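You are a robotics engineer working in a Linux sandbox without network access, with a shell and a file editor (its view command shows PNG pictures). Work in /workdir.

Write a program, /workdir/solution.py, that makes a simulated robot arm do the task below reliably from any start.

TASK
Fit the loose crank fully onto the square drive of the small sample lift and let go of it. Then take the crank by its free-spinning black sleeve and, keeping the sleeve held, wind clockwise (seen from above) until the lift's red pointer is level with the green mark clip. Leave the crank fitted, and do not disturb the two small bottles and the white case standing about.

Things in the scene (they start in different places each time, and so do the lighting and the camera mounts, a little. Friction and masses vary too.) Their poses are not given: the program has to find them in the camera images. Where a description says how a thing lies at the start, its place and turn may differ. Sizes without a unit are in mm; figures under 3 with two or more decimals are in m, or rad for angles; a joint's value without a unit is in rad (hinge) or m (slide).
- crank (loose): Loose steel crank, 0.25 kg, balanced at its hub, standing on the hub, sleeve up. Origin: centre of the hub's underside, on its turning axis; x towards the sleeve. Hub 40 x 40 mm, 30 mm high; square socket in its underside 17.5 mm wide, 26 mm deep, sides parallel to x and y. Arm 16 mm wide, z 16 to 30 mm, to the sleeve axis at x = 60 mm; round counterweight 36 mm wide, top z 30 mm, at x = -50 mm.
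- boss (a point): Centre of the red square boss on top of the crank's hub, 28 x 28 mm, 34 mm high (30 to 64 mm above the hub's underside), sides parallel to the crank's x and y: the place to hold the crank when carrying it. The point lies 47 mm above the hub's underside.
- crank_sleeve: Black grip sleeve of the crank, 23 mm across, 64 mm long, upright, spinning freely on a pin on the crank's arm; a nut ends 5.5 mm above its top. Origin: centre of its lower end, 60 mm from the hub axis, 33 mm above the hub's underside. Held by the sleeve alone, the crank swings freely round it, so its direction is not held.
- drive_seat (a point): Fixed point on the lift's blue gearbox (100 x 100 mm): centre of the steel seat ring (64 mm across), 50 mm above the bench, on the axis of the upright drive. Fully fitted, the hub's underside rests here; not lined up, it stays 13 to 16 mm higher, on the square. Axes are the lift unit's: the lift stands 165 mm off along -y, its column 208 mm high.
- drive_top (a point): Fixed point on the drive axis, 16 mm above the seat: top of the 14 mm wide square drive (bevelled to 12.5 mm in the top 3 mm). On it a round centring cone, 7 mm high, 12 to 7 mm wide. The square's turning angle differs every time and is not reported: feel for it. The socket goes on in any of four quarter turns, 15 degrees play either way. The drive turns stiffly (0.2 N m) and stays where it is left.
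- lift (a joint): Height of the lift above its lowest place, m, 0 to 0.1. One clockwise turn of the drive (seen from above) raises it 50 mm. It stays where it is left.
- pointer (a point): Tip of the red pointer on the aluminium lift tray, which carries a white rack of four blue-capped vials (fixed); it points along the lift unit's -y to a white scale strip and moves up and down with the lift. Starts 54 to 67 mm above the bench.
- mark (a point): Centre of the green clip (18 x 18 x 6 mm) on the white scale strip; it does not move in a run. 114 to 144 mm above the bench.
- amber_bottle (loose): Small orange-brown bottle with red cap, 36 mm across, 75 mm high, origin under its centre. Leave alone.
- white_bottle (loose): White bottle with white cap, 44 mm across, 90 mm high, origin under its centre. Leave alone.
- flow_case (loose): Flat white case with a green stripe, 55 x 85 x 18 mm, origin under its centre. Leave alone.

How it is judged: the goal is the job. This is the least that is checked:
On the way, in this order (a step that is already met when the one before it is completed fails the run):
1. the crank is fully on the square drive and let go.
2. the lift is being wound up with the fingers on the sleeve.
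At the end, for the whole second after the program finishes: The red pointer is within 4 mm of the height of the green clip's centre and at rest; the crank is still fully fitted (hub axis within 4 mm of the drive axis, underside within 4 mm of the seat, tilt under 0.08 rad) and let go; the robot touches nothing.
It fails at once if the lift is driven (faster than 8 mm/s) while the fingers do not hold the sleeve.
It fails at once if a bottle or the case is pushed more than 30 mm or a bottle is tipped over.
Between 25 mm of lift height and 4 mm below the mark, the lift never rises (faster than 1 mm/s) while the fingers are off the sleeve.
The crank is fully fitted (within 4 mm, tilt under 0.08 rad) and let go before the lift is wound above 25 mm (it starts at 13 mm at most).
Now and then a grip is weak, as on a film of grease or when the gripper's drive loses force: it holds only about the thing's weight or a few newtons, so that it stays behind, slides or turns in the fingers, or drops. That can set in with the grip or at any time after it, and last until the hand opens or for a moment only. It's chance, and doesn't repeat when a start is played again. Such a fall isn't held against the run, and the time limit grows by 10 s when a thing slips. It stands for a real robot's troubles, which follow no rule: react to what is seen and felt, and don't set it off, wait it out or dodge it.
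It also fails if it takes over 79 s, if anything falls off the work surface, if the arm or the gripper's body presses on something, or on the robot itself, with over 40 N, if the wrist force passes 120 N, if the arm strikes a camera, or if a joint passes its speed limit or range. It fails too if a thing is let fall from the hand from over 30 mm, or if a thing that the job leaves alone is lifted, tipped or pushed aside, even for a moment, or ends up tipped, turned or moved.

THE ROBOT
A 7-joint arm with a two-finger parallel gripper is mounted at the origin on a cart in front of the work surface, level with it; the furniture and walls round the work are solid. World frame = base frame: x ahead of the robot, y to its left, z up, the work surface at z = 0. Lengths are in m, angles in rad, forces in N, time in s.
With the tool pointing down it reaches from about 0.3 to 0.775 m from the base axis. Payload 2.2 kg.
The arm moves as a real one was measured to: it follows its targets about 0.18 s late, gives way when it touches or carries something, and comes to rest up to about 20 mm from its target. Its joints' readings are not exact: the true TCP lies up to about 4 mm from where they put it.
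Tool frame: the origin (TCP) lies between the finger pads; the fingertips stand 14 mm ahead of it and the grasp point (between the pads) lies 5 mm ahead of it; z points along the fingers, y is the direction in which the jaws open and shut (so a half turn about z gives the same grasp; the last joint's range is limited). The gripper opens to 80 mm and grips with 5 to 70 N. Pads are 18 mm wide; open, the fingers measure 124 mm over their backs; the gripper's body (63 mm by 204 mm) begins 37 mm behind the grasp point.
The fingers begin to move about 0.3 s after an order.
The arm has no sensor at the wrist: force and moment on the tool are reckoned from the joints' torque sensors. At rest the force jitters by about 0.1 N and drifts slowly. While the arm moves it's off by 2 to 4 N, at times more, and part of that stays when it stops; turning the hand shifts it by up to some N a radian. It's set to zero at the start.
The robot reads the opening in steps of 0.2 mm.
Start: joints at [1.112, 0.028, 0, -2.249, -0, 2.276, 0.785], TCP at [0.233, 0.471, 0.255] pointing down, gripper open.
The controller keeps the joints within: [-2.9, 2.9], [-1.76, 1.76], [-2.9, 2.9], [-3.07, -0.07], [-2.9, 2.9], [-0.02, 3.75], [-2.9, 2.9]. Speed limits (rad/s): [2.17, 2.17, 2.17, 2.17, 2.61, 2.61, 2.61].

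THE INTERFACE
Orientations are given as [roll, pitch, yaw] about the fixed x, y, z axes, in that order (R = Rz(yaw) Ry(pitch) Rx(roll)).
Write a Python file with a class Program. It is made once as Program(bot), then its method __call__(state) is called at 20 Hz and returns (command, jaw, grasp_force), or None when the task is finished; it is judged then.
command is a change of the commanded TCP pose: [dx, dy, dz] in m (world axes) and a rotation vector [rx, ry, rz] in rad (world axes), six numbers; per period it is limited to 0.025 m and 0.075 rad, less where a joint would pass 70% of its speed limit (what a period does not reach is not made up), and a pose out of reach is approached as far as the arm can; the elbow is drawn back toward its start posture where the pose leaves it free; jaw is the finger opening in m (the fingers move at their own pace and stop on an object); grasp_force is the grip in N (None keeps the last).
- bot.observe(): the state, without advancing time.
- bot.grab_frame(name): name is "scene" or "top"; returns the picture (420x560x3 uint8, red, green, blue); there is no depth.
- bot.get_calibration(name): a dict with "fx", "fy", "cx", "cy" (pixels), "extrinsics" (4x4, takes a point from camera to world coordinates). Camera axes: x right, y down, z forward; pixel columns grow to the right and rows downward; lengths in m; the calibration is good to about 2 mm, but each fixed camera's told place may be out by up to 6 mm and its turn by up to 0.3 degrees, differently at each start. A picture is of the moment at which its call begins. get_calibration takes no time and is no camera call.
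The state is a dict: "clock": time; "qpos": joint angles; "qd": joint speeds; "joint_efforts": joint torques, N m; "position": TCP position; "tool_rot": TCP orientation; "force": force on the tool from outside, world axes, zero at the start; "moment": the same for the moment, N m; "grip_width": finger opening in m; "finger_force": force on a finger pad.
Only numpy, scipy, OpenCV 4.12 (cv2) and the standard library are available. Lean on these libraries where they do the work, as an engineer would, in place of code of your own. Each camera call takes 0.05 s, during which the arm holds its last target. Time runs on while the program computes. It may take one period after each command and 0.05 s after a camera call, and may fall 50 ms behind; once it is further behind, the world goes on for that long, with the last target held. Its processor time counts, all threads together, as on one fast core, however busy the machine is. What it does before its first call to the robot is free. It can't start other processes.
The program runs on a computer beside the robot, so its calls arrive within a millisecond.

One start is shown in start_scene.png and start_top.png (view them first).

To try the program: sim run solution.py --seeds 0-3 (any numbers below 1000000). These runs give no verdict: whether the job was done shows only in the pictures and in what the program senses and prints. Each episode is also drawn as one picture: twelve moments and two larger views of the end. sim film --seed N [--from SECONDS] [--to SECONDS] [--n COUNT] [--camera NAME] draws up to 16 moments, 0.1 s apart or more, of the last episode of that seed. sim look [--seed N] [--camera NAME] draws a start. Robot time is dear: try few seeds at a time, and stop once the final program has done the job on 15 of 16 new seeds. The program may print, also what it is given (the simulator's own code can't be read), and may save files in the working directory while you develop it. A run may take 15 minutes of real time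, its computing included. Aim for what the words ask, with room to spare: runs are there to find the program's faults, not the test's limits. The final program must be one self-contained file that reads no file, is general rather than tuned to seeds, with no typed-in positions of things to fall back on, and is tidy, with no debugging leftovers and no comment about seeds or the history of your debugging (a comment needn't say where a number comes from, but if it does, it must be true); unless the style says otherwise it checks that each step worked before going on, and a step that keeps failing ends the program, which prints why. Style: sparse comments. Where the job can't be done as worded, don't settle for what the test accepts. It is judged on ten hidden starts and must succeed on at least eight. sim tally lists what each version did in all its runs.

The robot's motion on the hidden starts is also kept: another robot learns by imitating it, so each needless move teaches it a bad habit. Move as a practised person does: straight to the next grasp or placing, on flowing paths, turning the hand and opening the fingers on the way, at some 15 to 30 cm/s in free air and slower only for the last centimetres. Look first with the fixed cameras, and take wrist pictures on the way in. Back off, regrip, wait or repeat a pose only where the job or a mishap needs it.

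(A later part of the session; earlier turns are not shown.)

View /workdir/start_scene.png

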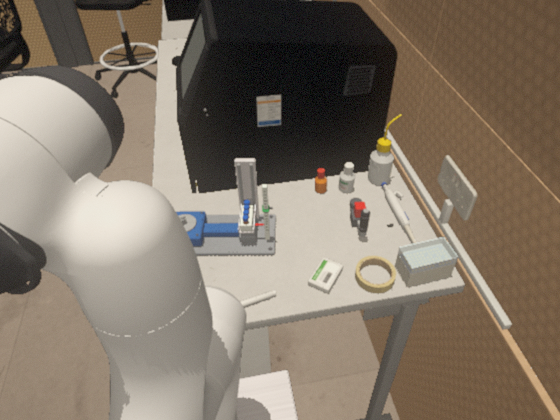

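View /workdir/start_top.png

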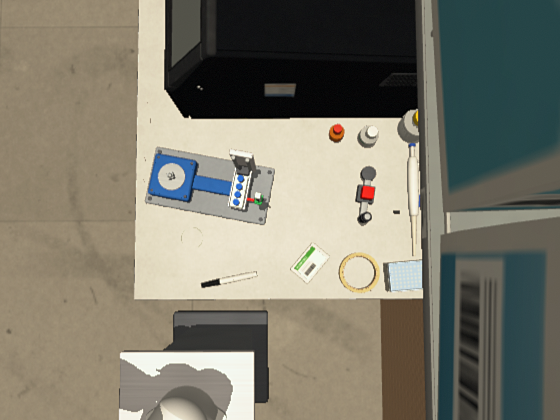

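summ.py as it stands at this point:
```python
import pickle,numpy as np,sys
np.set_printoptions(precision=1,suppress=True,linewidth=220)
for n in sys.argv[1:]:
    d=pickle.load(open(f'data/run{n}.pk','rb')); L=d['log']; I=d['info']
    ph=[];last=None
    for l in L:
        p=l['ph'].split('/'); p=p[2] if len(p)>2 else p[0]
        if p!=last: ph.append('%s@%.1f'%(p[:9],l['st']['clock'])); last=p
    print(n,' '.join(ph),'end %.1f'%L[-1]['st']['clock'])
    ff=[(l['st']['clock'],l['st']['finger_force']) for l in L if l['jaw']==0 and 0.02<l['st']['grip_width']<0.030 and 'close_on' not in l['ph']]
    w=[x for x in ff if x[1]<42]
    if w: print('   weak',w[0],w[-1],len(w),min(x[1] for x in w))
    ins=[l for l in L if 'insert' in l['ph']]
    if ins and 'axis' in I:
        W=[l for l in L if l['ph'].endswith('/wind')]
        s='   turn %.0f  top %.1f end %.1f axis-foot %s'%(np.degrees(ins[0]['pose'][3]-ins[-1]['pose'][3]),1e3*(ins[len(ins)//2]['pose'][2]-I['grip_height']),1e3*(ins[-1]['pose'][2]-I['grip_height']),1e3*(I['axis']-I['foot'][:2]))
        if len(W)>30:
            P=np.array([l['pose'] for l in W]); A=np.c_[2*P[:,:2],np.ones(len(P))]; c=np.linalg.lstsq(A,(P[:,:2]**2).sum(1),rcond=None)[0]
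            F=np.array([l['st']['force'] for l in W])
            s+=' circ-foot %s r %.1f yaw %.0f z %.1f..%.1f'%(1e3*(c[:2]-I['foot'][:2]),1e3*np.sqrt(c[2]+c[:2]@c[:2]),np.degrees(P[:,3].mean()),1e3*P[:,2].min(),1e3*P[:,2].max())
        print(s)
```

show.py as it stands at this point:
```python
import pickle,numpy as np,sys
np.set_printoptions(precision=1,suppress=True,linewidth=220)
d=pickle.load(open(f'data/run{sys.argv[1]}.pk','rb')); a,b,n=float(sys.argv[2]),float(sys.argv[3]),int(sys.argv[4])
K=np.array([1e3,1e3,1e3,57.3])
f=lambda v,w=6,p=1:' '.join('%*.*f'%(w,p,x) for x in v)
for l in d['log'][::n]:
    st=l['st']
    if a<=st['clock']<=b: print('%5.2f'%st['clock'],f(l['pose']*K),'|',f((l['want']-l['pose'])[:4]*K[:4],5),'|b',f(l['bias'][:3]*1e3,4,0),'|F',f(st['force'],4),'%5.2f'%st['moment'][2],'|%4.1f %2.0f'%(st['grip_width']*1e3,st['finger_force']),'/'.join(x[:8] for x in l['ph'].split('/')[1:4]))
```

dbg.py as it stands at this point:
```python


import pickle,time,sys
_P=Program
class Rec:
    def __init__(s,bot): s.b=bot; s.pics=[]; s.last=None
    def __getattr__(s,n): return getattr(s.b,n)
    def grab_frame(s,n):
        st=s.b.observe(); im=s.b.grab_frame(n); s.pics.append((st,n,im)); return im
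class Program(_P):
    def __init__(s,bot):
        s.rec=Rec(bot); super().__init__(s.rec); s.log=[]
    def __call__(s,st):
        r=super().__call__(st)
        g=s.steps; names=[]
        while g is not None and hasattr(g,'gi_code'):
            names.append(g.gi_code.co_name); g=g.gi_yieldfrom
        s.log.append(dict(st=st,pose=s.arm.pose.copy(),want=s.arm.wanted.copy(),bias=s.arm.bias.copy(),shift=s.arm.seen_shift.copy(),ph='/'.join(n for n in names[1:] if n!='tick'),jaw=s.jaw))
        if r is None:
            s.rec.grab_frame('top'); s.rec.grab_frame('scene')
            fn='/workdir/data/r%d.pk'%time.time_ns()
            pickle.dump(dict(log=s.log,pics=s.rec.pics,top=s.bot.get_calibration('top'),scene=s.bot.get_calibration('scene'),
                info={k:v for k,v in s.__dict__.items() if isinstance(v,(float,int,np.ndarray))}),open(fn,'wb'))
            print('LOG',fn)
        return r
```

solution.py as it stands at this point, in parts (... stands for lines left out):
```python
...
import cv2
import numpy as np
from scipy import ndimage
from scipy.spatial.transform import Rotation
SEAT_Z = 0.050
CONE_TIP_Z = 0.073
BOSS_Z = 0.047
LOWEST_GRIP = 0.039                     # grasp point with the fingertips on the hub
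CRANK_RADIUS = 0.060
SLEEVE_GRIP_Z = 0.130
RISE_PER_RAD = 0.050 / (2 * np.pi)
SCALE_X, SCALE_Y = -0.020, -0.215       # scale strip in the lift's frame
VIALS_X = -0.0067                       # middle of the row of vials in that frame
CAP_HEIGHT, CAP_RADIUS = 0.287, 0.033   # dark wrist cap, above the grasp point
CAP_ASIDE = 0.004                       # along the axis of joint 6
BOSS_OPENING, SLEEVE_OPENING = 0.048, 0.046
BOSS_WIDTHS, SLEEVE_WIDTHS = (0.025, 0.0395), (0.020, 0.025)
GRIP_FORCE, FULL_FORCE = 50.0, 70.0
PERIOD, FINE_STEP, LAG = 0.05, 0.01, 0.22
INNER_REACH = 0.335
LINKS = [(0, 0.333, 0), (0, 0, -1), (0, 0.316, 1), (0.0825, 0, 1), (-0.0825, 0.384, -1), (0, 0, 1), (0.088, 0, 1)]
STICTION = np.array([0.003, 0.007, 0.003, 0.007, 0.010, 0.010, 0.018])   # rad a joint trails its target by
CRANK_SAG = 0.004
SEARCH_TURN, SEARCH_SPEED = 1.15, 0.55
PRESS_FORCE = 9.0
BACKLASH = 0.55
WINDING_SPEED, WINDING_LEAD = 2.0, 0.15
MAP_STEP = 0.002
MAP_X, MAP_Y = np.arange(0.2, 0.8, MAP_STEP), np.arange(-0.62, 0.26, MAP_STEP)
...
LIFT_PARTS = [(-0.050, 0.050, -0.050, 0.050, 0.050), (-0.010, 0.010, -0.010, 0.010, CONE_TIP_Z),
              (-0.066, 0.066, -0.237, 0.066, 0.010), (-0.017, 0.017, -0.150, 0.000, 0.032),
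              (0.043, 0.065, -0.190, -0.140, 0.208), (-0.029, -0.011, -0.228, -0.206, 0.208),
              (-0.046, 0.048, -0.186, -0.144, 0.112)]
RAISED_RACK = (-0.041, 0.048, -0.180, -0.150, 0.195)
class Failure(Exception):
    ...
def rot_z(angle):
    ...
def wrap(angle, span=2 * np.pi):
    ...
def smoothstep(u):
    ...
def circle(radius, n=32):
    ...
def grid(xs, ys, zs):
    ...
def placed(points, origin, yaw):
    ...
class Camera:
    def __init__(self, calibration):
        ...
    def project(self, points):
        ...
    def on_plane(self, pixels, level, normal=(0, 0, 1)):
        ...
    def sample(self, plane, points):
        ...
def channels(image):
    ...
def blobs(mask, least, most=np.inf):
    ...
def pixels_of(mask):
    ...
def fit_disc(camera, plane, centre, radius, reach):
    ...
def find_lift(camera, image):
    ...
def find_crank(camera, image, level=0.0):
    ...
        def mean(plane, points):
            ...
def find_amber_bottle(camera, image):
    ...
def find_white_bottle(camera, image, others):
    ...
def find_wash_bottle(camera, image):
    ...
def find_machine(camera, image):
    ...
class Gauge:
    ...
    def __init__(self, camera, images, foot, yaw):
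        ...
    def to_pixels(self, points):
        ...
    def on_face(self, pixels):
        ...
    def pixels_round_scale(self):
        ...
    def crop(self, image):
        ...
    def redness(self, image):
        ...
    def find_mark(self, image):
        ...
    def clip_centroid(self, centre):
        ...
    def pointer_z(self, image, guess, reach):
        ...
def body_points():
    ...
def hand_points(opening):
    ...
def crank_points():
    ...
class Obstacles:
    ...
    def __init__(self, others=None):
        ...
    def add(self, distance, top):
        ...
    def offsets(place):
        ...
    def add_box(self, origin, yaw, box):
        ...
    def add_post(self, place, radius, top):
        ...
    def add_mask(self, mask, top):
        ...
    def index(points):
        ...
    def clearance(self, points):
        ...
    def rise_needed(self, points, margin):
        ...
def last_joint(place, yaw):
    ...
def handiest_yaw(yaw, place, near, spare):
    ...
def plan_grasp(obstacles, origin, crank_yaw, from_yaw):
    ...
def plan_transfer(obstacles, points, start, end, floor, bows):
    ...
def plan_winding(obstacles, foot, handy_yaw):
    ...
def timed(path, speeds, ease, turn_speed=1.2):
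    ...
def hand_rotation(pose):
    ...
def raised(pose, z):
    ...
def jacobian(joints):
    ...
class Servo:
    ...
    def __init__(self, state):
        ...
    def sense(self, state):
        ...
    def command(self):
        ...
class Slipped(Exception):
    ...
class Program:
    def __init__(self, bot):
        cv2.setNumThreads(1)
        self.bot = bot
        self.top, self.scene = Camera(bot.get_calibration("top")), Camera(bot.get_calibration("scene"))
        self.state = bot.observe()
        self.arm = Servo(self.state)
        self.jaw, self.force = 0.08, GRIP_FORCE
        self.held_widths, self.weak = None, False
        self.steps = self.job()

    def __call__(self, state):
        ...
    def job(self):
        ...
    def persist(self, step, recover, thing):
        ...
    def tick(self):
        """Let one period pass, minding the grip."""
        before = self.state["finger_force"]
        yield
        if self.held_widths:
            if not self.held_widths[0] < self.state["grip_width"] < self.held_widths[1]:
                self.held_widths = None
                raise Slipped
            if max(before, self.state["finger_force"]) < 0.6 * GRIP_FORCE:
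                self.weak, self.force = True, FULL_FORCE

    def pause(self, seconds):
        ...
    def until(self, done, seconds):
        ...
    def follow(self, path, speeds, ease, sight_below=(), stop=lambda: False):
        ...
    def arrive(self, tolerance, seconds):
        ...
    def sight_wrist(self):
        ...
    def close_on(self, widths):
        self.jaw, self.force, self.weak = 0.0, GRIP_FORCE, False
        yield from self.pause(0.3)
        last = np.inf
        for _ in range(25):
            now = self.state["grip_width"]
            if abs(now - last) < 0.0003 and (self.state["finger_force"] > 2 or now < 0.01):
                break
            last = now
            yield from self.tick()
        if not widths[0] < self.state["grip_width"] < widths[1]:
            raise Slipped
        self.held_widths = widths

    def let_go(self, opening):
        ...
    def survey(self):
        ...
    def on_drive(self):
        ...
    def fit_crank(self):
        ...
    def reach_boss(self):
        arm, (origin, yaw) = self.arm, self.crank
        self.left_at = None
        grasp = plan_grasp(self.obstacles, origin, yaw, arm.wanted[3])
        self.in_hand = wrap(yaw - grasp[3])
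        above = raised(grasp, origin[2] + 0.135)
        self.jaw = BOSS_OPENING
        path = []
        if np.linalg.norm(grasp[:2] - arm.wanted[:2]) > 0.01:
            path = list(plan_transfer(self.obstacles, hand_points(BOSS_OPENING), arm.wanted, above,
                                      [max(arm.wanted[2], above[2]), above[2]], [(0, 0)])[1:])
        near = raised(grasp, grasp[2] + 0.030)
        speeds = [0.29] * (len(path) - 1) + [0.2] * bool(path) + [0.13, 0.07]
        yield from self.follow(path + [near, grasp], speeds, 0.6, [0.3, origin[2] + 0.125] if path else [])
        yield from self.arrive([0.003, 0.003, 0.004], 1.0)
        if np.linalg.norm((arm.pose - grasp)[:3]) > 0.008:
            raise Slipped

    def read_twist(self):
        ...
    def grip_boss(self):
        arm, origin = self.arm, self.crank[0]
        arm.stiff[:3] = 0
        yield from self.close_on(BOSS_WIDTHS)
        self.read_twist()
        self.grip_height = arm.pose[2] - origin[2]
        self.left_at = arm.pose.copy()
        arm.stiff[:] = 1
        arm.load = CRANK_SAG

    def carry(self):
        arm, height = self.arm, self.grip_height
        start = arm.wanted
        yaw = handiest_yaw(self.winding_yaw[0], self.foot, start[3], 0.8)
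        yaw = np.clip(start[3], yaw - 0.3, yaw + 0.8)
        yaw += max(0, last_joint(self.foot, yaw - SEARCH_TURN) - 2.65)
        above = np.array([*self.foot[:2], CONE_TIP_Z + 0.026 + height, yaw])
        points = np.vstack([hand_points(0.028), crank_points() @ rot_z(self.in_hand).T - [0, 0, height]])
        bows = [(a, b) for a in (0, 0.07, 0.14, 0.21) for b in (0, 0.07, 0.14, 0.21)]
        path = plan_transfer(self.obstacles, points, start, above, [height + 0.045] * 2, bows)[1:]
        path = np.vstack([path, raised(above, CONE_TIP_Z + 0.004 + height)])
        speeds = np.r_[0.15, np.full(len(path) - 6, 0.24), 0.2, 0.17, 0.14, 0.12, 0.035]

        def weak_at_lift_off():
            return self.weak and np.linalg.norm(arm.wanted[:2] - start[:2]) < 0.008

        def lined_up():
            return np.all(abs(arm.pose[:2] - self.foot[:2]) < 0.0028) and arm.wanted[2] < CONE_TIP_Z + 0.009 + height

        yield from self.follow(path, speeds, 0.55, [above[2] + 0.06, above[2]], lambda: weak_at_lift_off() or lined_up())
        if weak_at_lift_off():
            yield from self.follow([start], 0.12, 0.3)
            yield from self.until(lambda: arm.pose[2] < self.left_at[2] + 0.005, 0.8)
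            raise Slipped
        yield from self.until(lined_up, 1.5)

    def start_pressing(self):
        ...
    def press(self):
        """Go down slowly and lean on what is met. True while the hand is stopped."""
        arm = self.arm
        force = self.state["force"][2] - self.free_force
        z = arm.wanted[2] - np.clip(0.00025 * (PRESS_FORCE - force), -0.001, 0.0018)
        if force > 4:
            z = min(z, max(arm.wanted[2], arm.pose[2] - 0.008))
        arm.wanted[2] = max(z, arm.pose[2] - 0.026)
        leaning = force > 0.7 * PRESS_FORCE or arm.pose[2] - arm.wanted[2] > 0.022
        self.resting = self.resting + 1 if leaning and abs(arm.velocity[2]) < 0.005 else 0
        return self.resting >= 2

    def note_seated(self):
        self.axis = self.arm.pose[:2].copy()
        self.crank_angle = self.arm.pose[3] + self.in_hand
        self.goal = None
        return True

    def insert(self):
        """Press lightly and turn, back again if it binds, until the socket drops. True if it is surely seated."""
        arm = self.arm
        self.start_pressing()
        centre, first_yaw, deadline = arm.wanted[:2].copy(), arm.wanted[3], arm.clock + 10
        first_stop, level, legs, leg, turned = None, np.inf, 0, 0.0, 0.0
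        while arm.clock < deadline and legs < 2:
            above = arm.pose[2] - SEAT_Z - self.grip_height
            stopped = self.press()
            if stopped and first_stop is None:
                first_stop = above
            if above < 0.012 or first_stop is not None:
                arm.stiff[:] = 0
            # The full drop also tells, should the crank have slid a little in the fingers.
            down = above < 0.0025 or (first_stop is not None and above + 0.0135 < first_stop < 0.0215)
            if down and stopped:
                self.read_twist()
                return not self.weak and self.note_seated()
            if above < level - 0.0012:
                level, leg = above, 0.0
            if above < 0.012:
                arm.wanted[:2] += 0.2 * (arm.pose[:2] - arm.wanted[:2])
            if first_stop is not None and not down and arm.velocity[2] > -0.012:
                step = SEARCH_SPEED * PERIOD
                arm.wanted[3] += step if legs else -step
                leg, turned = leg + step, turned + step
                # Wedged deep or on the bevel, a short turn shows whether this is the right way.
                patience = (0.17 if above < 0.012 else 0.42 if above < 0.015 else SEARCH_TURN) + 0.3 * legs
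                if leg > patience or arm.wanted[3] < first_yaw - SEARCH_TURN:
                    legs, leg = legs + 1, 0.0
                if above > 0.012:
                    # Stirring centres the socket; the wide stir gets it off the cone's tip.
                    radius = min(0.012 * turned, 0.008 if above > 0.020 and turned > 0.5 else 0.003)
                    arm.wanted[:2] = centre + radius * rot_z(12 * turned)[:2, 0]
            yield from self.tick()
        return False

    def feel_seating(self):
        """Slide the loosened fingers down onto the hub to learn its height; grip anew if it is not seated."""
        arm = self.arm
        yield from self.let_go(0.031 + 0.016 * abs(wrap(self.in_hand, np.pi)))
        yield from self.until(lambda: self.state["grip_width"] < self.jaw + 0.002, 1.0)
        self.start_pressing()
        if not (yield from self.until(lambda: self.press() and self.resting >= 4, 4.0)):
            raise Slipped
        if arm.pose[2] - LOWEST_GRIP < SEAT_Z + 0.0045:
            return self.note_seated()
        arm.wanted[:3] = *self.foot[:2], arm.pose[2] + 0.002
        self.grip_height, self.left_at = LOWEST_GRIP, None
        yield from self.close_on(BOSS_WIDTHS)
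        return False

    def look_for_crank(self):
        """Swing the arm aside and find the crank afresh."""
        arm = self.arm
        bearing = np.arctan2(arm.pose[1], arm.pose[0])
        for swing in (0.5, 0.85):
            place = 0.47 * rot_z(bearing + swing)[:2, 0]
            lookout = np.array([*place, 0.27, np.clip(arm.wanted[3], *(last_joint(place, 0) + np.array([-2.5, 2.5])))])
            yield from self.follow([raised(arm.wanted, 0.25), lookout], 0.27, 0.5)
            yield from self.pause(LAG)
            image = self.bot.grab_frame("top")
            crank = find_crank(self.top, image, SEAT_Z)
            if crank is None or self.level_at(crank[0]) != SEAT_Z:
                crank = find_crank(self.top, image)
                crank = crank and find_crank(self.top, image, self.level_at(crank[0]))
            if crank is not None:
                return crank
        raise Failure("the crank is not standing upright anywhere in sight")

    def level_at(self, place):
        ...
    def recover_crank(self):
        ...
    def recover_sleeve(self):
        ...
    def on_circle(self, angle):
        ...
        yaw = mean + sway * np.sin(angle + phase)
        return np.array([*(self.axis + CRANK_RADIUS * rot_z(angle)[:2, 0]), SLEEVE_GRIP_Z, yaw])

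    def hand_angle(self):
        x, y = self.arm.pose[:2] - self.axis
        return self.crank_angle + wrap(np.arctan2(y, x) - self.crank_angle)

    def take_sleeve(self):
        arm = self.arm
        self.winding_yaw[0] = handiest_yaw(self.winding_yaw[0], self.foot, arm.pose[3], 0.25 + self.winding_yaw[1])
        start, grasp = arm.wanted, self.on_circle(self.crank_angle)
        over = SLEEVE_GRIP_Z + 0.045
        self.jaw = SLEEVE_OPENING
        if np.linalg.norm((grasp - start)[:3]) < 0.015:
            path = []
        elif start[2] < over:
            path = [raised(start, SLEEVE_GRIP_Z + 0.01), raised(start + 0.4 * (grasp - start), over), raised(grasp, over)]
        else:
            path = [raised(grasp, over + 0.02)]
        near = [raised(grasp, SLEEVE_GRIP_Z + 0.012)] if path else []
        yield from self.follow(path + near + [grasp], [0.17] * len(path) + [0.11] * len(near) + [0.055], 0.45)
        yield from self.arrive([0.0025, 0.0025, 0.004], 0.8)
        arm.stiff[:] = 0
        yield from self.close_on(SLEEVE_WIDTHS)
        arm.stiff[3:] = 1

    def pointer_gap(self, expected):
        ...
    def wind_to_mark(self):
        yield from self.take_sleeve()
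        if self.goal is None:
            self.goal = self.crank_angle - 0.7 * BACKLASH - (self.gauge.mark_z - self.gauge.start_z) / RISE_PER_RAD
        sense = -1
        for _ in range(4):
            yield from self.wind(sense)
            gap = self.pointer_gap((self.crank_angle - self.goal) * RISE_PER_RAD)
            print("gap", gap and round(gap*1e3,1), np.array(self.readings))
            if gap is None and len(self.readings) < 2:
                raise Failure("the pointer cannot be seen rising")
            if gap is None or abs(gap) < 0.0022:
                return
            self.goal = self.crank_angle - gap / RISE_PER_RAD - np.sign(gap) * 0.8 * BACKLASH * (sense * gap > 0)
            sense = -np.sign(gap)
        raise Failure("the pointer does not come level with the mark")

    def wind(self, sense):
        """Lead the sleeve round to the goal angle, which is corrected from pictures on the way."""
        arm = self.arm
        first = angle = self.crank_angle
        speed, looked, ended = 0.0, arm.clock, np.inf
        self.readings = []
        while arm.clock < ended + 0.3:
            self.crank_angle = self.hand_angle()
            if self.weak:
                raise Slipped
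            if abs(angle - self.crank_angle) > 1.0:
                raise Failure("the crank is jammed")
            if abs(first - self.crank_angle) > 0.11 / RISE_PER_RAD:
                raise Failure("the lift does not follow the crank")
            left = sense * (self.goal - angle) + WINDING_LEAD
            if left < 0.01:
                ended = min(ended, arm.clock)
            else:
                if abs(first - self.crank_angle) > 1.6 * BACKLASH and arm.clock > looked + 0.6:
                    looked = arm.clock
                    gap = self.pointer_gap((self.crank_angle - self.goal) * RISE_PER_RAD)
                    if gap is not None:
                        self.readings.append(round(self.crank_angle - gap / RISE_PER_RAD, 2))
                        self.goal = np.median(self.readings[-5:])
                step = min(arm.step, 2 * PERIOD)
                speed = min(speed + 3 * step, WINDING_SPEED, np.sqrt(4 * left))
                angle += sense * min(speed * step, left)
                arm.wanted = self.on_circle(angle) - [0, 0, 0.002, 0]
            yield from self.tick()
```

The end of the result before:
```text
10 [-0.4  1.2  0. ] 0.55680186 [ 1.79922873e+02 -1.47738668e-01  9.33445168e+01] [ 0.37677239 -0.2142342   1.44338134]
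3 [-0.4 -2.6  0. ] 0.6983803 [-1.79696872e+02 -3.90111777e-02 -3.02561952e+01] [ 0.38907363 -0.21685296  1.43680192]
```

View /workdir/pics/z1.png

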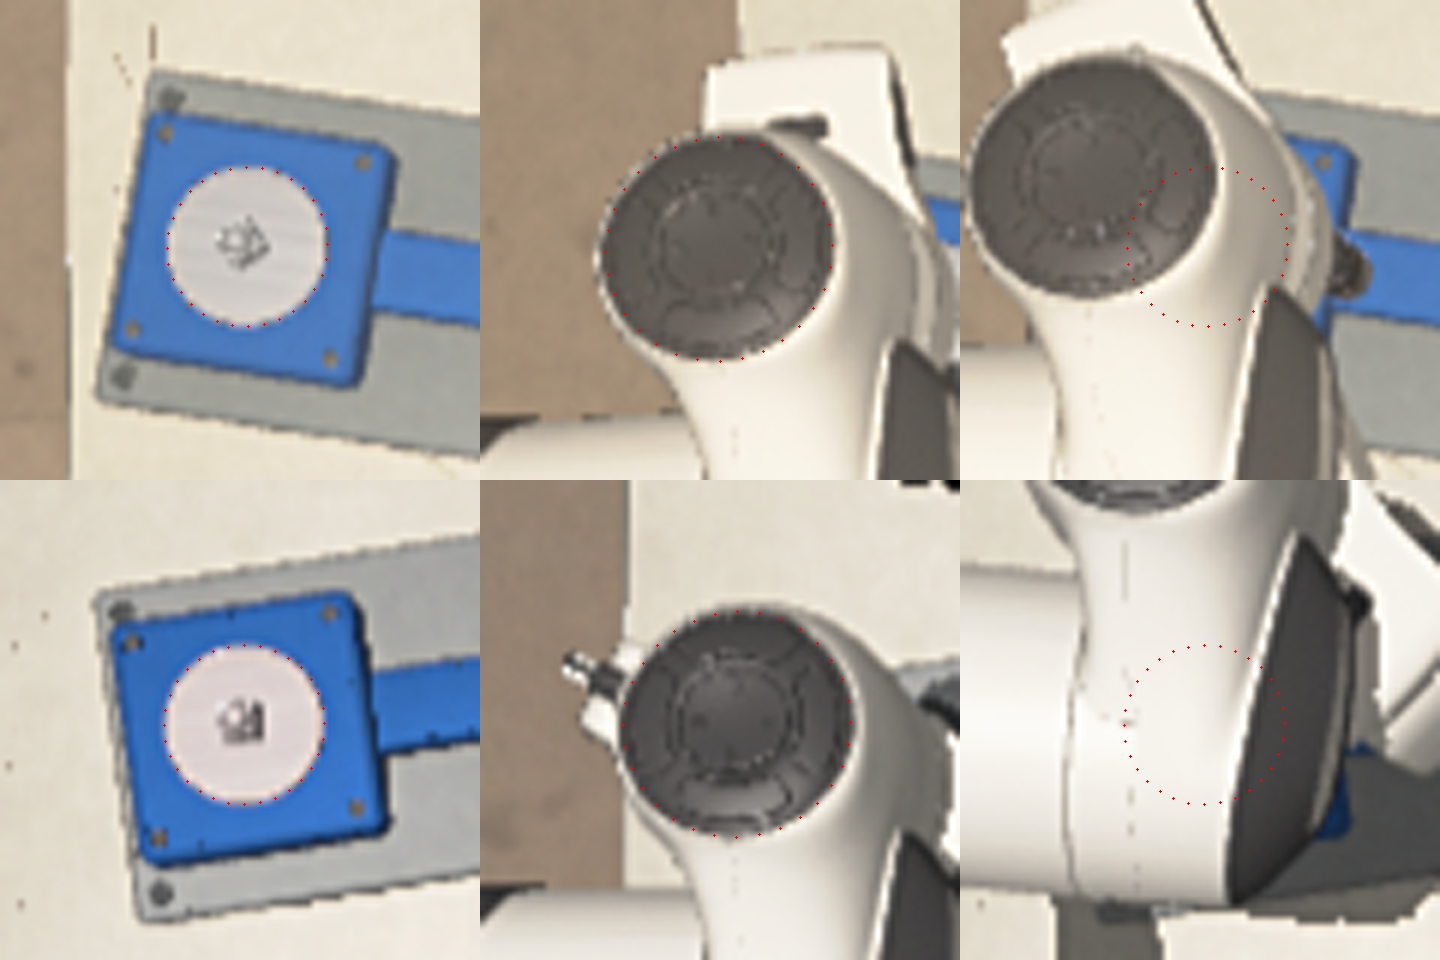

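```bash
cd /workdir; python3 - <<'E'
import pickle,numpy as np,glob
np.set_printoptions(precision=2,suppress=True,linewidth=250)
for f in sorted(glob.glob('data/run*.pk')):
    d=pickle.load(open(f,'rb')); I=d['info']; L=[l for l in d['log'] if 'insert' in l['ph']]
    if not L or 'grip_height' not in I: continue
    y=np.array([l['want'][3] for l in L]); k=np.flatnonzero(np.diff(y)<-1e-3)
    if not len(k): print(f,'no turn'); continue
    k=k[0]; m0=np.mean([l['st']['moment'][2] for l in L[max(0,k-2):k+1]])
    S=L[k:k+60:3]
    print(f); print('  yaw',' '.join('%5.0f'%np.degrees(l['pose'][3]-L[k]['pose'][3]) for l in S))
    print('  abv',' '.join('%5.1f'%(1e3*(l['pose'][2]-I['grip_height']-.05)) for l in S))
    print('  dMz',' '.join('%5.2f'%(l['st']['moment'][2]-m0) for l in S))
E
sed -n 1,60p t3.py
```

```text
data/run1.pk
  yaw     0     0    -2    -6   -11   -16   -20   -23   -23
  abv  15.2  15.1  15.0  15.1  15.0  13.3   8.8   2.4  -0.3
  dMz  0.03  0.01 -0.00  0.01  0.05 -0.11 -0.11 -0.12 -0.18
data/run10.pk
  yaw     0    -0    -3    -7   -11   -14   -18   -21   -20   -16   -11    -6    -1     3     8    11
  abv  14.6  14.0  13.5  12.3  11.3  11.0  10.8  10.5  10.2   9.7   8.6   7.4   6.2   5.7   3.7   1.9
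  dMz  0.02 -0.09 -0.22  0.06 -0.04 -0.02  0.06 -0.01 -0.14  0.08 -0.11 -0.16 -0.08  0.05 -0.04 -0.02
data/run11.pk no turn
data/run12.pk no turn
data/run13.pk no turn
data/run14.pk
  yaw     0     0    -2    -7   -11   -16   -21   -22
  abv  12.6  12.5  12.4  12.2  12.0  10.5   5.2  -0.3
  dMz -0.02 -0.01  0.03 -0.01 -0.02 -0.10 -0.03 -0.08
data/run15.pk no turn
data/run16.pk no turn
data/run17.pk no turn
data/run20.pk
  yaw     0    -0    -3    -8   -12   -13   -14
  abv  15.6  15.5  15.4  12.1   6.8   1.2   0.7
  dMz -0.01  0.04  0.09  0.05  0.01  0.02  0.02
data/run23.pk no turn
data/run25.pk
  yaw     0    -0    -3    -7   -12   -17   -21   -26   -31   -36   -40   -41
  abv  19.8  19.6  19.5  19.6  19.6  19.5  19.5  19.5  19.4  18.3  11.6   4.8
  dMz -0.01  0.05  0.00 -0.03 -0.03  0.01 -0.00  0.03 -0.03 -0.13 -0.10 -0.02
data/run26.pk
  yaw     0     0    -3    -7   -12   -16   -21   -26   -30   -35   -40   -45   -46
  abv  15.5  15.5  15.5  15.5  15.5  15.4  15.4  15.3  15.3  15.1  12.6   4.7  -0.1
  dMz  0.01  0.04 -0.09 -0.22 -0.29 -0.28 -0.27 -0.31 -0.17 -0.03  0.18  0.23  0.30
data/run3.pk
  yaw     0    -0    -3    -7   -12   -17   -21   -26   -31   -36   -40   -45   -50   -54   -59   -64   -63   -60   -55   -50
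  abv  24.4  24.4  24.4  24.4  24.4  24.3  24.3  24.3  24.3  24.4  24.3  24.3  24.3  24.3  24.4  24.4  24.4  24.4  24.2  24.4
  dMz  0.00  0.05  0.02 -0.03 -0.02 -0.03 -0.02 -0.02 -0.03 -0.04 -0.03  0.04 -0.01  0.01 -0.00 -0.05 -0.01 -0.02 -0.11 -0.09
data/run32.pk
  yaw     0    -0    -3    -7   -12   -16   -21   -26   -30   -35   -40   -45   -49   -54   -59   -63   -63   -59   -55   -50
  abv  10.8  10.9  10.8  10.8  10.9  10.9  10.9  11.0  11.2  11.2  11.0  10.9  10.9  10.9  11.0  11.1  11.1  11.1  11.1  11.1
  dMz  0.02  0.05  0.03  0.00 -0.13 -0.12 -0.14 -0.10 -0.29 -0.12 -0.16 -0.12 -0.17 -0.16 -0.22 -0.39 -0.34 -0.26 -0.15 -0.03
data/run35.pk
  yaw     0    -0    -3    -7   -12   -16   -21   -26   -31   -35   -36   -36   -36   -40   -45   -50   -54   -59
  abv  17.2  17.0  17.0  17.0  17.0  17.0  16.9  16.2  13.4   9.8   5.8   5.8   5.8   5.8   5.8   5.8   5.8   5.8
  dMz  0.00  0.05  0.09 -0.01 -0.04 -0.10 -0.17 -0.09 -0.07 -0.09 -0.18 -0.16 -0.04 -0.06 -0.05 -0.08 -0.12 -0.12
data/run4.pk
  yaw     0    -0    -3    -7   -11   -12
  abv  15.5  15.0  14.5  11.1   6.1   0.7
  dMz -0.01  0.02 -0.09 -0.06 -0.10 -0.02
data/run5.pk no turn
data/run6.pk
  yaw     0    -0    -3    -7   -12   -13   -10    -6    -1     3
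  abv  12.4  12.3  12.1  12.0  12.0  12.1  12.1  12.1  12.1  12.1
  dMz -0.03  0.01 -0.05  0.06  0.22  0.15  0.17  0.12 -0.06 -0.08
data/run7.pk
  yaw     0    -0    -3    -7   -12   -16   -21   -26   -27
  abv  19.1  19.0  19.0  19.1  19.2  19.2  18.1   8.8   5.2
  dMz -0.00  0.05  0.04  0.06  0.04 -0.02 -0.05 -0.09 -0.03
data/run8.pk
  yaw     0    -0    -3    -7   -10    -8    -4    -0
  abv   7.1   6.4   5.8   5.7   5.6   5.5   4.3  -0.0
  dMz  0.01  0.04  0.18  0.13  0.24  0.09  0.14 -0.02
data/run9.pk no turn
import pickle,re,sys
src=open('part1.py').read().replace("return best[2], side","return best[2], best[1], best[2][3]-yaw")
import numpy as np
res={}
for name,leans in (("all","[0, 5, -5, -10, -15, -20, -25, -30]"),("15","[0, 5, -5, -10, -15]"),("none","[0]")):
    ns={}; exec(src.replace("[0, 5, -5, -10, -15, -20, -25, -30]",leans).replace("best[1] < 0.002","False"),ns); globals().update(ns)
    for i in range(36):
        d=pickle.load(open(f"data/{i}.pkl","rb")); ct=Camera(d['top_cal']); im=d['top'][0]
        f,y=find_lift(ct,im); c=find_crank(ct,im); ob=Obstacles()
        for b in LIFT_PARTS: ob.add_box(f,y,b)
        ob.add_mask(find_machine(ct,im),0.6)
        for p in find_amber_bottle(ct,im): ob.add_post(p,.019,.055);ob.add_post(p,.011,.075)
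        o2=Obstacles(ob); o2.add_box(*c,(-.068,.072,-.02,.02,.103))
        for p in find_white_bottle(ct,im,o2): ob.add_post(p,.023,.075); ob.add_post(p,.014,.09)
        g,cl,tw=plan_grasp(ob,*c,1.11)
        res.setdefault(i,[]).append('z%d lean %3.0f tw %3.0f cl %2.0f'%(g[2]*1e3,np.degrees(g[4]),np.degrees(tw),cl*1e3))
for i,r in res.items():
    if len(set(r))>1 or 'z47 lean' not in r[0]: print(i,' | '.join(r))
```

```bash
cd /workdir; python3 - <<'E'
import re
s=open('part2.py').read()
def rep(a,b):
    global s
    assert s.count(a)==1,a
    s=s.replace(a,b)
rep("self.held_widths, self.weak = None, False\n","self.held_widths, self.weak, self.faltered = None, False, False\n")
rep("""            if max(before, self.state["finger_force"]) < 0.6 * GRIP_FORCE:
""","""            self.faltered |= self.state["finger_force"] < 0.8 * GRIP_FORCE
            if max(before, self.state["finger_force"]) < 0.6 * GRIP_FORCE:
""")
rep("self.jaw, self.force, self.weak = 0.0, GRIP_FORCE, False","self.jaw, self.force, self.weak, self.faltered = 0.0, GRIP_FORCE, False, False")
# reach: no detour when already at the boss
rep("""        self.jaw = BOSS_OPENING
        path = []
""","""        self.jaw = BOSS_OPENING
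        if np.all(abs(grasp - arm.pose) < [0.003, 0.003, 0.004, 0.05]):
            return
        path = []
""")
rep("""        near = raised(grasp, grasp[2] + 0.030)
""","""        near = raised(grasp, grasp[2] + 0.030 if path else min(arm.wanted[2], grasp[2] + 0.030))
""")
rep("""        self.grip_height = arm.pose[2] - origin[2]
""","""        self.grip_height = arm.pose[2] - origin[2]
        self.off_centre = (origin - arm.pose[:3]) @ rot_z(arm.pose[3])[:, 0]
""")
rep("""    def carry(self):
""","""    def over_drive(self, yaw):
        \"\"\"Where the hand must be for the socket to lie on the drive axis.\"\"\"
        return self.foot[:2] - self.off_centre * rot_z(yaw)[:2, 0]

    def carry(self):
""")
rep("above = np.array([*self.foot[:2], CONE_TIP_Z + 0.026 + height, yaw])","above = np.array([*self.over_drive(yaw), CONE_TIP_Z + 0.026 + height, yaw])")
rep("np.all(abs(arm.pose[:2] - self.foot[:2]) < 0.0028)","np.all(abs(arm.pose - above)[:2] < 0.0028)")
rep("""        arm.wanted[2] = max(z, arm.pose[2] - 0.026)
        leaning = force > 0.7 * PRESS_FORCE or arm.pose[2] - arm.wanted[2] > 0.022
""","""        arm.wanted[2] = max(z, arm.pose[2] - 0.016)
        leaning = force > 0.7 * PRESS_FORCE or arm.pose[2] - arm.wanted[2] > 0.0145
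""")
a=s.index("    def note_seated"); b=s.index("    def look_for_crank")
s=s[:a]+'''    def note_seated(self):
        pose = self.arm.pose
        self.axis = self.foot[:2] + 0.5 * (pose[:2] - self.over_drive(pose[3])).clip(-0.004, 0.004)
        self.crank_angle = pose[3] + self.in_hand
        self.goal = None
        return True

    def insert(self):
        """Press lightly and turn, the other way if it binds, until the socket drops. True if it is surely seated."""
        arm = self.arm
        self.start_pressing()
        first_yaw, deadline = arm.wanted[3], arm.clock + 10
        ends = [first_yaw - SEARCH_TURN, min(first_yaw + 0.7, last_joint(self.foot, 0) + 2.8), first_yaw - 0.5]
        free_moment, level, idle, stir = None, np.inf, 0.0, 0.0
        while ends and arm.clock < deadline:
            above = arm.pose[2] - SEAT_Z - self.grip_height
            stopped = self.press()
            # After a weak moment the crank may sit lower in the fingers than it did.
            if stopped and above < (0.0125 if self.faltered else 0.0025):
                self.read_twist()
                return not self.faltered and self.note_seated()
            if stopped and free_moment is None:
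                free_moment = self.state["moment"][2]
            if above < level - 0.0012:
                level, idle = above, 0.0
            if free_moment is not None and above > 0.0025 and arm.velocity[2] > -0.012:
                step = SEARCH_SPEED * PERIOD
                arm.wanted[3] += np.clip(ends[0] - arm.wanted[3], -step, step)
                idle, stir = idle + step, stir + 11 * step
                binds = idle > 0.45 or (idle > 0.15 and self.state["moment"][2] > free_moment + 0.15)
                if abs(ends[0] - arm.wanted[3]) < 1e-6 or (len(ends) == 3 and above < 0.014 and binds):
                    ends.pop(0)
            # While it rides on top, a widening stir brings the socket over the square.
            radius = min(0.018 * idle, 0.009) if above > 0.013 else 0
            place = self.over_drive(arm.wanted[3]) + radius * rot_z(stir)[:2, 0]
            arm.wanted[:2] += 0.6 * (place - arm.wanted[:2])
            arm.stiff[:2] = above > 0.013
            arm.stiff[3:] = free_moment is None and above > 0.013
            yield from self.tick()
        return False

    def feel_seating(self):
        """Slide the loosened fingers down onto the hub to learn its height; grip anew if it is not seated."""
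        arm = self.arm
        yield from self.let_go(0.031 + 0.016 * abs(wrap(self.in_hand, np.pi)))
        yield from self.until(lambda: self.state["grip_width"] < self.jaw + 0.002, 1.0)
        self.start_pressing()
        if not (yield from self.until(lambda: self.press() and self.resting >= 4, 4.0)):
            raise Slipped
        hub = arm.pose[2] - LOWEST_GRIP
        if hub < SEAT_Z + 0.004:
            return self.note_seated()
        arm.wanted[2], arm.stiff[:] = arm.pose[2], 1
        yield from self.follow([np.array([*self.over_drive(arm.pose[3]), hub + BOSS_Z, arm.pose[3]])], 0.05, 0.2)
        yield from self.close_on(BOSS_WIDTHS)
        self.grip_height, self.left_at = arm.pose[2] - hub, None
        return False

'''+s[b:]
rep("""        self.left_at = None
        grasp""","""        self.left_at, self.off_centre = None, 0.0
        grasp""")
rep("""            print("gap", gap and round(gap*1e3,1), np.array(self.readings))
""","")
rep("self.readings.append(round(self.crank_angle - gap / RISE_PER_RAD, 2))","self.readings.append(self.crank_angle - gap / RISE_PER_RAD)")
open('part2.py','w').write(s)
E
cat > dbg.py <<'E'


import pickle,time,sys
_P=Program
class Rec:
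    def __init__(s,bot): s.b=bot; s.pics=[]; s.last=None
    def __getattr__(s,n): return getattr(s.b,n)
    def grab_frame(s,n):
        st=s.b.observe(); im=s.b.grab_frame(n); s.pics.append((st,n,im)); return im
class Program(_P):
    def __init__(s,bot):
        s.rec=Rec(bot); super().__init__(s.rec); s.log=[]; s.gaps=[]
    def pointer_gap(s,e):
        g=super().pointer_gap(e); s.gaps.append(g); return g
    def __call__(s,st):
        r=super().__call__(st)
        g=s.steps; names=[]
        while g is not None and hasattr(g,'gi_code'):
            names.append(g.gi_code.co_name); g=g.gi_yieldfrom
        ph='/'.join(n for n in names[1:] if n!='tick')
        r=fault(s,st,ph,r)
        s.log.append(dict(st=st,pose=s.arm.pose.copy(),want=s.arm.wanted.copy(),bias=s.arm.bias.copy(),shift=s.arm.seen_shift.copy(),ph=ph,jaw=s.jaw))
        if r is None:
            s.rec.grab_frame('top'); s.rec.grab_frame('scene')
            fn='/workdir/data/r%d.pk'%time.time_ns()
            pickle.dump(dict(log=s.log,pics=s.rec.pics,top=s.bot.get_calibration('top'),scene=s.bot.get_calibration('scene'),
                info={k:v for k,v in s.__dict__.items() if isinstance(v,(float,int,np.ndarray))}),open(fn,'wb'))
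            print('gap',s.gaps and s.gaps[-1] and round(s.gaps[-1]*1e3,1),len(s.gaps))
            print('LOG',fn)
        return r
def fault(s,st,ph,r): return r
E
cat > f_off.py <<'E'
import os
def fault(s,st,ph,r):
    if 'grip_boss' in ph and not hasattr(s,'off'):
        a=int(s.foot[0]*1e6)%628/100; s.off=0.0035*np.array([np.cos(a),np.sin(a),0]); s.foot=s.foot+s.off; print('off',s.off*1e3)
    return None if 'take_sleeve' in ph else r
E
cat > go.sh <<'E'
#!/bin/bash
cd /workdir; cat part1.py part2.py > solution.py; cat solution.py dbg.py $2 > try.py
sim run try.py --seeds $1 | tee last.txt | grep -v LOG
awk '/^seed.*:.*\(/{s=$2; sub(":","",s)} /LOG/{print "mv",$2,"data/run" s ".pk"}' last.txt | sh
E
./go.sh 3,6,10; python3 summ.py 3 6 10
```

```text
seed 3: ran (23.66 s, 0.06 s of it while the program computed)
  peaks (forces smoothed over 0.04 s; joint_speed as a share of its limit): {'wrist_N': 15.09, 'joint_speed': 0.32}
  printed:
    gap 0.1 9
seed 6: ran (23.6 s)
  peaks (forces smoothed over 0.04 s; joint_speed as a share of its limit): {'wrist_N': 15.74, 'joint_speed': 0.35}
  printed:
    gap 0.2 7
seed 10: ran (24.85 s)
  peaks (forces smoothed over 0.04 s; joint_speed as a share of its limit): {'wrist_N': 16.43, 'joint_speed': 0.48}
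  printed:
    gap -0.3 7
seed 3 drawn, picture: /workdir/pics/film_70_3.png
seed 6 drawn, picture: /workdir/pics/film_70_6.png
seed 10 drawn, picture: /workdir/pics/film_70_10.png
3 run
3 @0.0 reach_bos@0.3 grip_boss@4.6 carry@5.2 insert@8.1 let_go@11.7 take_slee@12.2 wind@14.6 let_go@20.7 follow@21.3 pause@22.0 @22.3 end 22.3
   turn -11  top 62.1 end 50.1 axis-foot [0.5 0.9] circ-foot [0.  1.7] r 59.8 yaw -40 z 130.4..132.8
6 @0.0 reach_bos@0.2 grip_boss@5.0 carry@5.6 insert@9.8 let_go@12.6 take_slee@13.1 wind@15.4 let_go@20.6 follow@21.2 pause@21.9 @22.2 end 22.2
   turn -11  top 62.0 end 49.9 axis-foot [0.1 0.6] circ-foot [0.  0.9] r 59.4 yaw 70 z 130.2..132.1
10 @0.0 reach_bos@0.2 grip_boss@4.8 carry@5.4 insert@9.8 let_go@13.1 take_slee@13.6 wind@17.1 let_go@21.9 follow@22.4 pause@23.2 @23.4 end 23.4
   turn 61  top 65.7 end 50.1 axis-foot [-1.  -0.4] circ-foot [-0.  -0.9] r 59.7 yaw 110 z 130.0..131.9
```

```bash
cd /workdir; python3 show.py 10 9.8 13.2 2;  python3 show.py 3 8.4 11.8 3; python3 show.py 6 10.4 12.7 3
```

```text
 9.80  530.6   46.6  135.0   93.1 |  -1.0  -0.1  -9.0  -0.3 |b    7   -0    3 |F -2.1 -0.9 -4.0 -0.41 |27.7 50 fit_cran/carry/follow
 9.90  530.1   46.6  132.2   93.0 |  -0.5  -0.1  -9.8  -0.2 |b    7   -0    3 |F -2.5 -0.8 -3.1 -0.38 |27.7 50 fit_cran/insert
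10.00  528.9   46.5  128.0   93.0 |   0.7   0.0  -9.2  -0.2 |b    7   -0    3 |F -2.0 -1.1 -2.3 -0.35 |27.7 50 fit_cran/insert
10.10  528.3   46.5  123.3   93.0 |   1.3   0.0  -8.1  -0.2 |b    7   -0    3 |F -2.6 -0.5 -2.3 -0.35 |27.7 50 fit_cran/insert
10.20  528.3   46.5  118.8   93.0 |   1.3  -0.0  -7.2  -0.2 |b    8   -0    3 |F -2.1 -0.5 -2.6 -0.32 |27.7 50 fit_cran/insert
10.30  528.5   46.5  114.7   93.0 |   1.1  -0.0  -6.7  -0.2 |b    8   -0    3 |F -1.6 -0.4 -2.4 -0.23 |27.7 50 fit_cran/insert
10.40  528.9   46.2  111.2   92.9 |   0.8   0.3  -6.2  -0.1 |b    8   -0    3 |F -2.8 -0.6  0.9 -0.17 |27.7 50 fit_cran/insert
10.50  529.8   46.0  111.2   92.9 |  -0.1   0.5  -8.7  -0.1 |b    8   -0    3 |F -3.4  0.0  0.3 -0.23 |27.7 50 fit_cran/insert
10.60  530.2   46.0  111.1   92.9 |  -0.5   0.5 -10.7  -0.1 |b    8   -0    3 |F -3.9 -0.0  2.0 -0.23 |27.7 50 fit_cran/insert
10.70  530.6   46.0  111.0   92.9 |  -0.9   0.4 -11.9  -0.0 |b    8    0    3 |F -4.3 -0.1  3.3 -0.27 |27.7 50 fit_cran/insert
10.80  530.8   46.1  111.0   92.8 |  -0.6   0.8 -12.6  -3.2 |b    8    0    3 |F -4.5 -0.4  4.6 -0.26 |27.7 50 fit_cran/insert
10.90  531.1   46.1  111.0   92.1 |  -0.8   1.9 -13.3  -5.6 |b    7    0    3 |F -4.6 -0.6  4.2 -0.39 |27.7 50 fit_cran/insert
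11.00  531.7   46.1  111.0   89.8 |  -2.5   2.9 -13.7  -6.4 |b    7    0    3 |F -4.1 -0.4  5.4 -0.31 |27.7 50 fit_cran/insert
11.10  532.2   46.2  111.1   86.9 |  -4.9   3.0 -14.6  -6.7 |b    7    1    3 |F -4.5 -1.3  3.7 -0.44 |27.7 50 fit_cran/insert
11.20  532.5   46.3  111.2   83.9 |  -7.3   1.4 -15.9  -6.9 |b    6    1    3 |F -3.9 -1.4  3.0 -0.30 |27.7 50 fit_cran/insert
11.30  532.5   46.2  111.1   80.9 |  -8.3  -1.4 -15.9  -7.0 |b    6    1    3 |F -5.3 -1.7  5.8 -0.47 |27.7 50 fit_cran/insert
11.40  532.6   45.9  111.0   77.8 |  -7.1  -4.4 -14.9  -7.0 |b    5    2    3 |F -5.3 -0.8  7.8 -0.36 |27.7 49 fit_cran/insert
11.50  532.6   45.4  111.0   74.6 |  -3.6  -6.1 -13.7  -7.0 |b    4    2    3 |F -4.4 -0.3  8.5 -0.34 |27.7 50 fit_cran/insert
11.60  532.6   44.8  111.0   71.5 |   1.0  -5.3 -12.7  -7.1 |b    3    1    3 |F -4.6  0.8  7.6 -0.22 |27.7 49 fit_cran/insert
11.70  532.7   44.3  111.1   68.4 |   4.4  -1.2 -11.9  -7.1 |b    2    1    3 |F -5.6  1.2  6.7 -0.16 |27.7 49 fit_cran/insert
11.80  532.6   44.1  111.1   65.3 |   5.0   4.1 -11.7  -7.1 |b    2    0    3 |F -5.4  0.9  5.6 -0.17 |27.7 49 fit_cran/insert
11.90  532.6   44.2  111.1   62.1 |   2.6   8.4 -11.9  -7.1 |b    2   -0    3 |F -5.4 -0.1  4.7 -0.28 |27.7 50 fit_cran/insert
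12.00  532.5   45.2  111.2   58.9 |  -1.9   9.8 -13.7  -7.1 |b    3    0    3 |F -1.3 -1.6  1.7 -0.11 |27.7 50 fit_cran/insert
12.10  532.5   45.7  111.1   55.7 |  -6.9   8.7 -15.1  -7.0 |b    3    1    3 |F -1.3 -3.1  3.3 -0.03 |27.7 50 fit_cran/insert
12.20  532.4   45.9  111.0   52.5 | -10.7   5.2 -15.8  -6.9 |b    3    2    3 |F -2.0 -3.7  5.0 -0.11 |27.7 50 fit_cran/insert
12.30  532.3   45.9  110.8   49.3 | -11.9   0.3 -14.6  -6.9 |b    3    3    3 |F -2.2 -4.6  7.9 -0.06 |27.7 50 fit_cran/insert
12.40  532.0   45.4  110.9   46.2 |  -9.7  -4.0 -13.7  -6.9 |b    2    4    3 |F -0.0 -3.9  7.9  0.03 |27.7 50 fit_cran/insert
12.50  531.3   45.0  110.8   43.1 |  -4.8  -6.4 -12.9  -7.0 |b    1    4    3 |F  1.1 -1.3  6.9  0.05 |27.7 50 fit_cran/insert
12.60  531.0   44.7  110.7   40.0 |   0.6  -6.0 -13.0  -7.0 |b   -1    4    3 |F  0.6  0.9  4.4  0.06 |27.7 50 fit_cran/insert
12.70  530.2   44.2  109.8   36.8 |   0.7  -0.1 -14.6  -5.5 |b   -1    3    3 |F  1.0  0.9 -1.1  0.17 |27.7 50 fit_cran/insert
12.80  527.9   43.5  104.7   33.8 |   1.3   2.9 -12.8  -2.4 |b   -1    3    3 |F  1.4 -0.2 -1.2  0.18 |27.7 50 fit_cran/insert
12.90  526.0   45.6   99.2   32.3 |   3.0   1.2 -10.2  -1.0 |b   -1    3    3 |F  3.3 -6.0  0.3 -0.02 |27.7 50 fit_cran/insert
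13.00  526.5   45.7   95.2   31.9 |   2.5   1.2  -7.6  -0.5 |b   -1    3    3 |F -4.5 -2.1 24.6  0.14 |27.7 49 fit_cran/insert
13.10  526.9   45.9   95.4   31.9 |   0.0   0.0   0.0   0.0 |b   -1    3    3 |F -0.7 -0.7  3.4 -0.06 |27.7 50 until
13.20  526.9   46.0   95.4   31.9 |   0.0  -0.0  -0.0  -0.0 |b   -1    3    3 |F -0.6 -0.8  3.7 -0.06 |27.7 50 until
 8.41  567.0   -2.8  119.0  -30.5 |   0.7   0.0  -6.5  -0.0 |b    8   -1    2 |F  0.4 -4.5 -3.5 -0.13 |27.7 50 fit_cran/insert
 8.56  567.3   -2.5  112.8  -30.5 |   0.4  -0.2  -5.8  -0.1 |b    8   -1    2 |F -0.4 -3.5 -4.5 -0.11 |27.7 50 fit_cran/insert
 8.71  568.5   -2.5  110.8  -30.5 |  -0.8  -0.2  -8.0  -0.1 |b    8   -1    2 |F -1.0 -2.8 -1.9 -0.09 |27.7 50 fit_cran/insert
 8.86  568.9   -1.7  108.4  -30.5 |  -1.2  -1.0 -10.0  -0.1 |b    7   -1    2 |F -2.3 -2.9  2.8 -0.07 |27.7 50 fit_cran/insert
 9.01  568.9   -1.7  108.1  -30.5 |  -1.3  -1.0 -12.8  -0.1 |b    7   -1    2 |F -2.7 -2.3  1.7 -0.06 |27.7 50 fit_cran/insert
 9.16  569.0   -1.7  108.0  -30.5 |  -1.4  -1.0 -14.9  -0.1 |b    7   -1    2 |F -3.9 -2.5  3.7 -0.07 |27.7 50 fit_cran/insert
 9.31  569.0   -1.8  107.9  -30.5 |  -1.4  -0.9 -16.0  -4.8 |b    7   -1    2 |F -4.3 -1.8  4.7 -0.03 |27.7 50 fit_cran/insert
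 9.46  569.1   -1.8  107.7  -33.3 |  -1.4  -0.9 -16.0  -6.7 |b    7   -1    2 |F -4.5 -1.9  4.5 -0.04 |27.7 50 fit_cran/insert
 9.61  569.1   -1.5  107.7  -37.6 |  -1.4  -1.1 -16.0  -7.1 |b    7   -1    2 |F -3.9 -2.2  5.9 -0.04 |27.7 50 fit_cran/insert
 9.76  569.2   -1.4  107.7  -42.2 |  -1.4  -1.2 -15.6  -7.2 |b    7   -1    2 |F -3.7 -2.7  7.1 -0.09 |27.7 50 fit_cran/insert
 9.91  569.2   -1.3  107.8  -47.0 |  -1.4  -1.2 -15.1  -7.2 |b    7   -1    2 |F -4.2 -2.7  6.7 -0.10 |27.7 50 fit_cran/insert
10.06  569.2   -1.3  107.9  -51.7 |  -1.4  -1.2 -15.2  -4.0 |b    7   -1    2 |F -3.6 -1.9  4.9 -0.08 |27.7 50 fit_cran/insert
10.21  569.2   -1.2  107.8  -54.9 |  -1.5  -1.4 -16.0   3.8 |b    7   -1    2 |F -3.3 -3.6  5.7 -0.12 |27.7 50 fit_cran/insert
10.36  569.4   -1.2  107.5  -53.2 |  -1.6  -1.4 -16.0   6.9 |b    7   -1    2 |F -3.7 -3.4  4.9 -0.19 |27.7 50 fit_cran/insert
10.51  569.4   -1.0  107.5  -49.1 |  -1.7  -1.6 -15.9   7.5 |b    7   -1    2 |F -5.5 -3.3  6.4 -0.22 |27.7 50 fit_cran/insert
10.66  569.3   -0.9  107.4  -44.5 |  -1.7  -1.7 -15.1   7.6 |b    7   -1    2 |F -4.8 -2.7  7.4 -0.18 |27.7 50 fit_cran/insert
10.81  569.3   -0.9  107.3  -39.8 |  -1.7  -1.8 -13.9   7.6 |b    7   -1    2 |F -4.7 -3.6  7.5 -0.18 |27.7 50 fit_cran/insert
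10.96  569.3   -0.9  107.4  -35.0 |  -1.7  -1.8 -12.5   7.6 |b    7   -1    2 |F -5.3 -2.5  7.5 -0.14 |27.7 50 fit_cran/insert
11.11  569.4   -0.9  107.4  -30.2 |  -1.7  -1.8 -11.8   7.6 |b    7   -1    2 |F -4.7 -3.1  6.5 -0.12 |27.7 50 fit_cran/insert
11.26  569.2   -1.0  107.2  -25.5 |  -1.6  -1.9 -13.6   7.5 |b    7   -1    2 |F -3.8 -3.2 -1.5 -0.10 |27.7 50 fit_cran/insert
11.41  568.7   -1.1  103.0  -20.8 |  -1.1  -1.8 -14.7   2.8 |b    7   -1    2 |F -2.0 -2.8 -0.7 -0.04 |27.7 50 fit_cran/insert
11.56  568.6   -1.0   97.2  -19.4 |  -1.0  -1.8 -13.8   1.5 |b    7   -1    2 |F -2.7 -3.1 -0.1 -0.00 |27.7 50 fit_cran/insert
11.71  568.6   -1.1   95.7  -19.3 |   0.0   0.0   0.0   0.0 |b    7   -1    2 |F -7.4 -2.2  6.7 -0.01 |27.7 50 until
10.45  520.1   -6.9  109.0   52.8 |   0.1  -0.2  -7.4   0.0 |b    8   -2    1 |F -0.7  0.5  0.9 -0.25 |27.7 50 fit_cran/insert
10.60  520.6   -6.3  107.0   52.9 |  -0.4  -0.8  -8.7  -0.1 |b    7   -2    1 |F -2.9  0.2  5.5 -0.19 |27.7 50 fit_cran/insert
10.75  520.6   -6.2  106.8   52.9 |  -0.5  -0.9 -10.4  -1.7 |b    7   -2    1 |F -3.5  0.2  5.7 -0.27 |27.7 50 fit_cran/insert
10.90  520.6   -6.3  106.7   52.4 |  -0.5  -0.8 -11.4  -5.8 |b    7   -2    1 |F -4.4  0.6  6.6 -0.31 |27.7 50 fit_cran/insert
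11.05  520.6   -6.1  106.5   48.7 |  -0.6  -0.9 -11.6  -7.0 |b    7   -2    1 |F -5.1  0.1  8.3 -0.30 |27.7 50 fit_cran/insert
11.20  520.6   -5.9  106.4   44.3 |  -0.7  -1.0 -10.3  -7.2 |b    7   -2    1 |F -3.7 -0.5 10.3  0.03 |27.7 50 fit_cran/insert
11.35  520.7   -5.9  106.5   39.9 |  -0.7  -1.1  -9.0   1.9 |b    7   -2    1 |F -3.6 -1.1  9.5 -0.01 |27.7 50 fit_cran/insert
11.50  520.7   -5.7  106.5   40.4 |  -0.6  -1.3  -8.3   6.1 |b    7   -2    1 |F -3.4 -1.7  8.9 -0.04 |27.7 50 fit_cran/insert
11.65  520.7   -5.7  106.6   44.0 |  -0.6  -1.3  -8.1   7.2 |b    7   -2    1 |F -3.5 -1.7  8.3 -0.05 |27.7 50 fit_cran/insert
11.80  520.7   -5.7  106.6   48.5 |  -0.5  -1.4  -8.0   7.4 |b    7   -2    1 |F -3.1 -1.8  8.0 -0.10 |27.7 50 fit_cran/insert
11.95  520.7   -5.6  106.6   53.2 |  -0.5  -1.5  -9.9   7.5 |b    7   -2    1 |F -2.8 -1.3  3.9 -0.21 |27.7 50 fit_cran/insert
12.10  520.6   -5.6  106.1   58.0 |  -0.4  -1.6 -12.9   7.5 |b    7   -2    1 |F -2.8 -1.5  1.0 -0.40 |27.7 50 fit_cran/insert
12.25  520.4   -5.8  101.2   62.6 |  -0.1  -1.4 -13.2   2.8 |b    7   -2    1 |F -2.2 -1.0  1.2 -0.32 |27.7 50 fit_cran/insert
12.40  520.4   -5.7   94.8   63.8 |  -0.1  -1.5 -10.9   1.6 |b    7   -2    1 |F -2.8 -2.4  3.6 -0.49 |27.7 50 fit_cran/insert
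12.55  520.5   -5.9   94.3   63.9 |   0.0   0.0   0.0   0.0 |b    7   -2    1 |F -8.0 -1.3 12.3 -0.39 |27.7 50 until
12.70  520.5   -5.9   94.5   64.0 |   0.0   0.0  -0.1  -0.1 |b    7   -2    1 |F -4.9 -0.6  5.6 -0.41 |27.7 50 until
```

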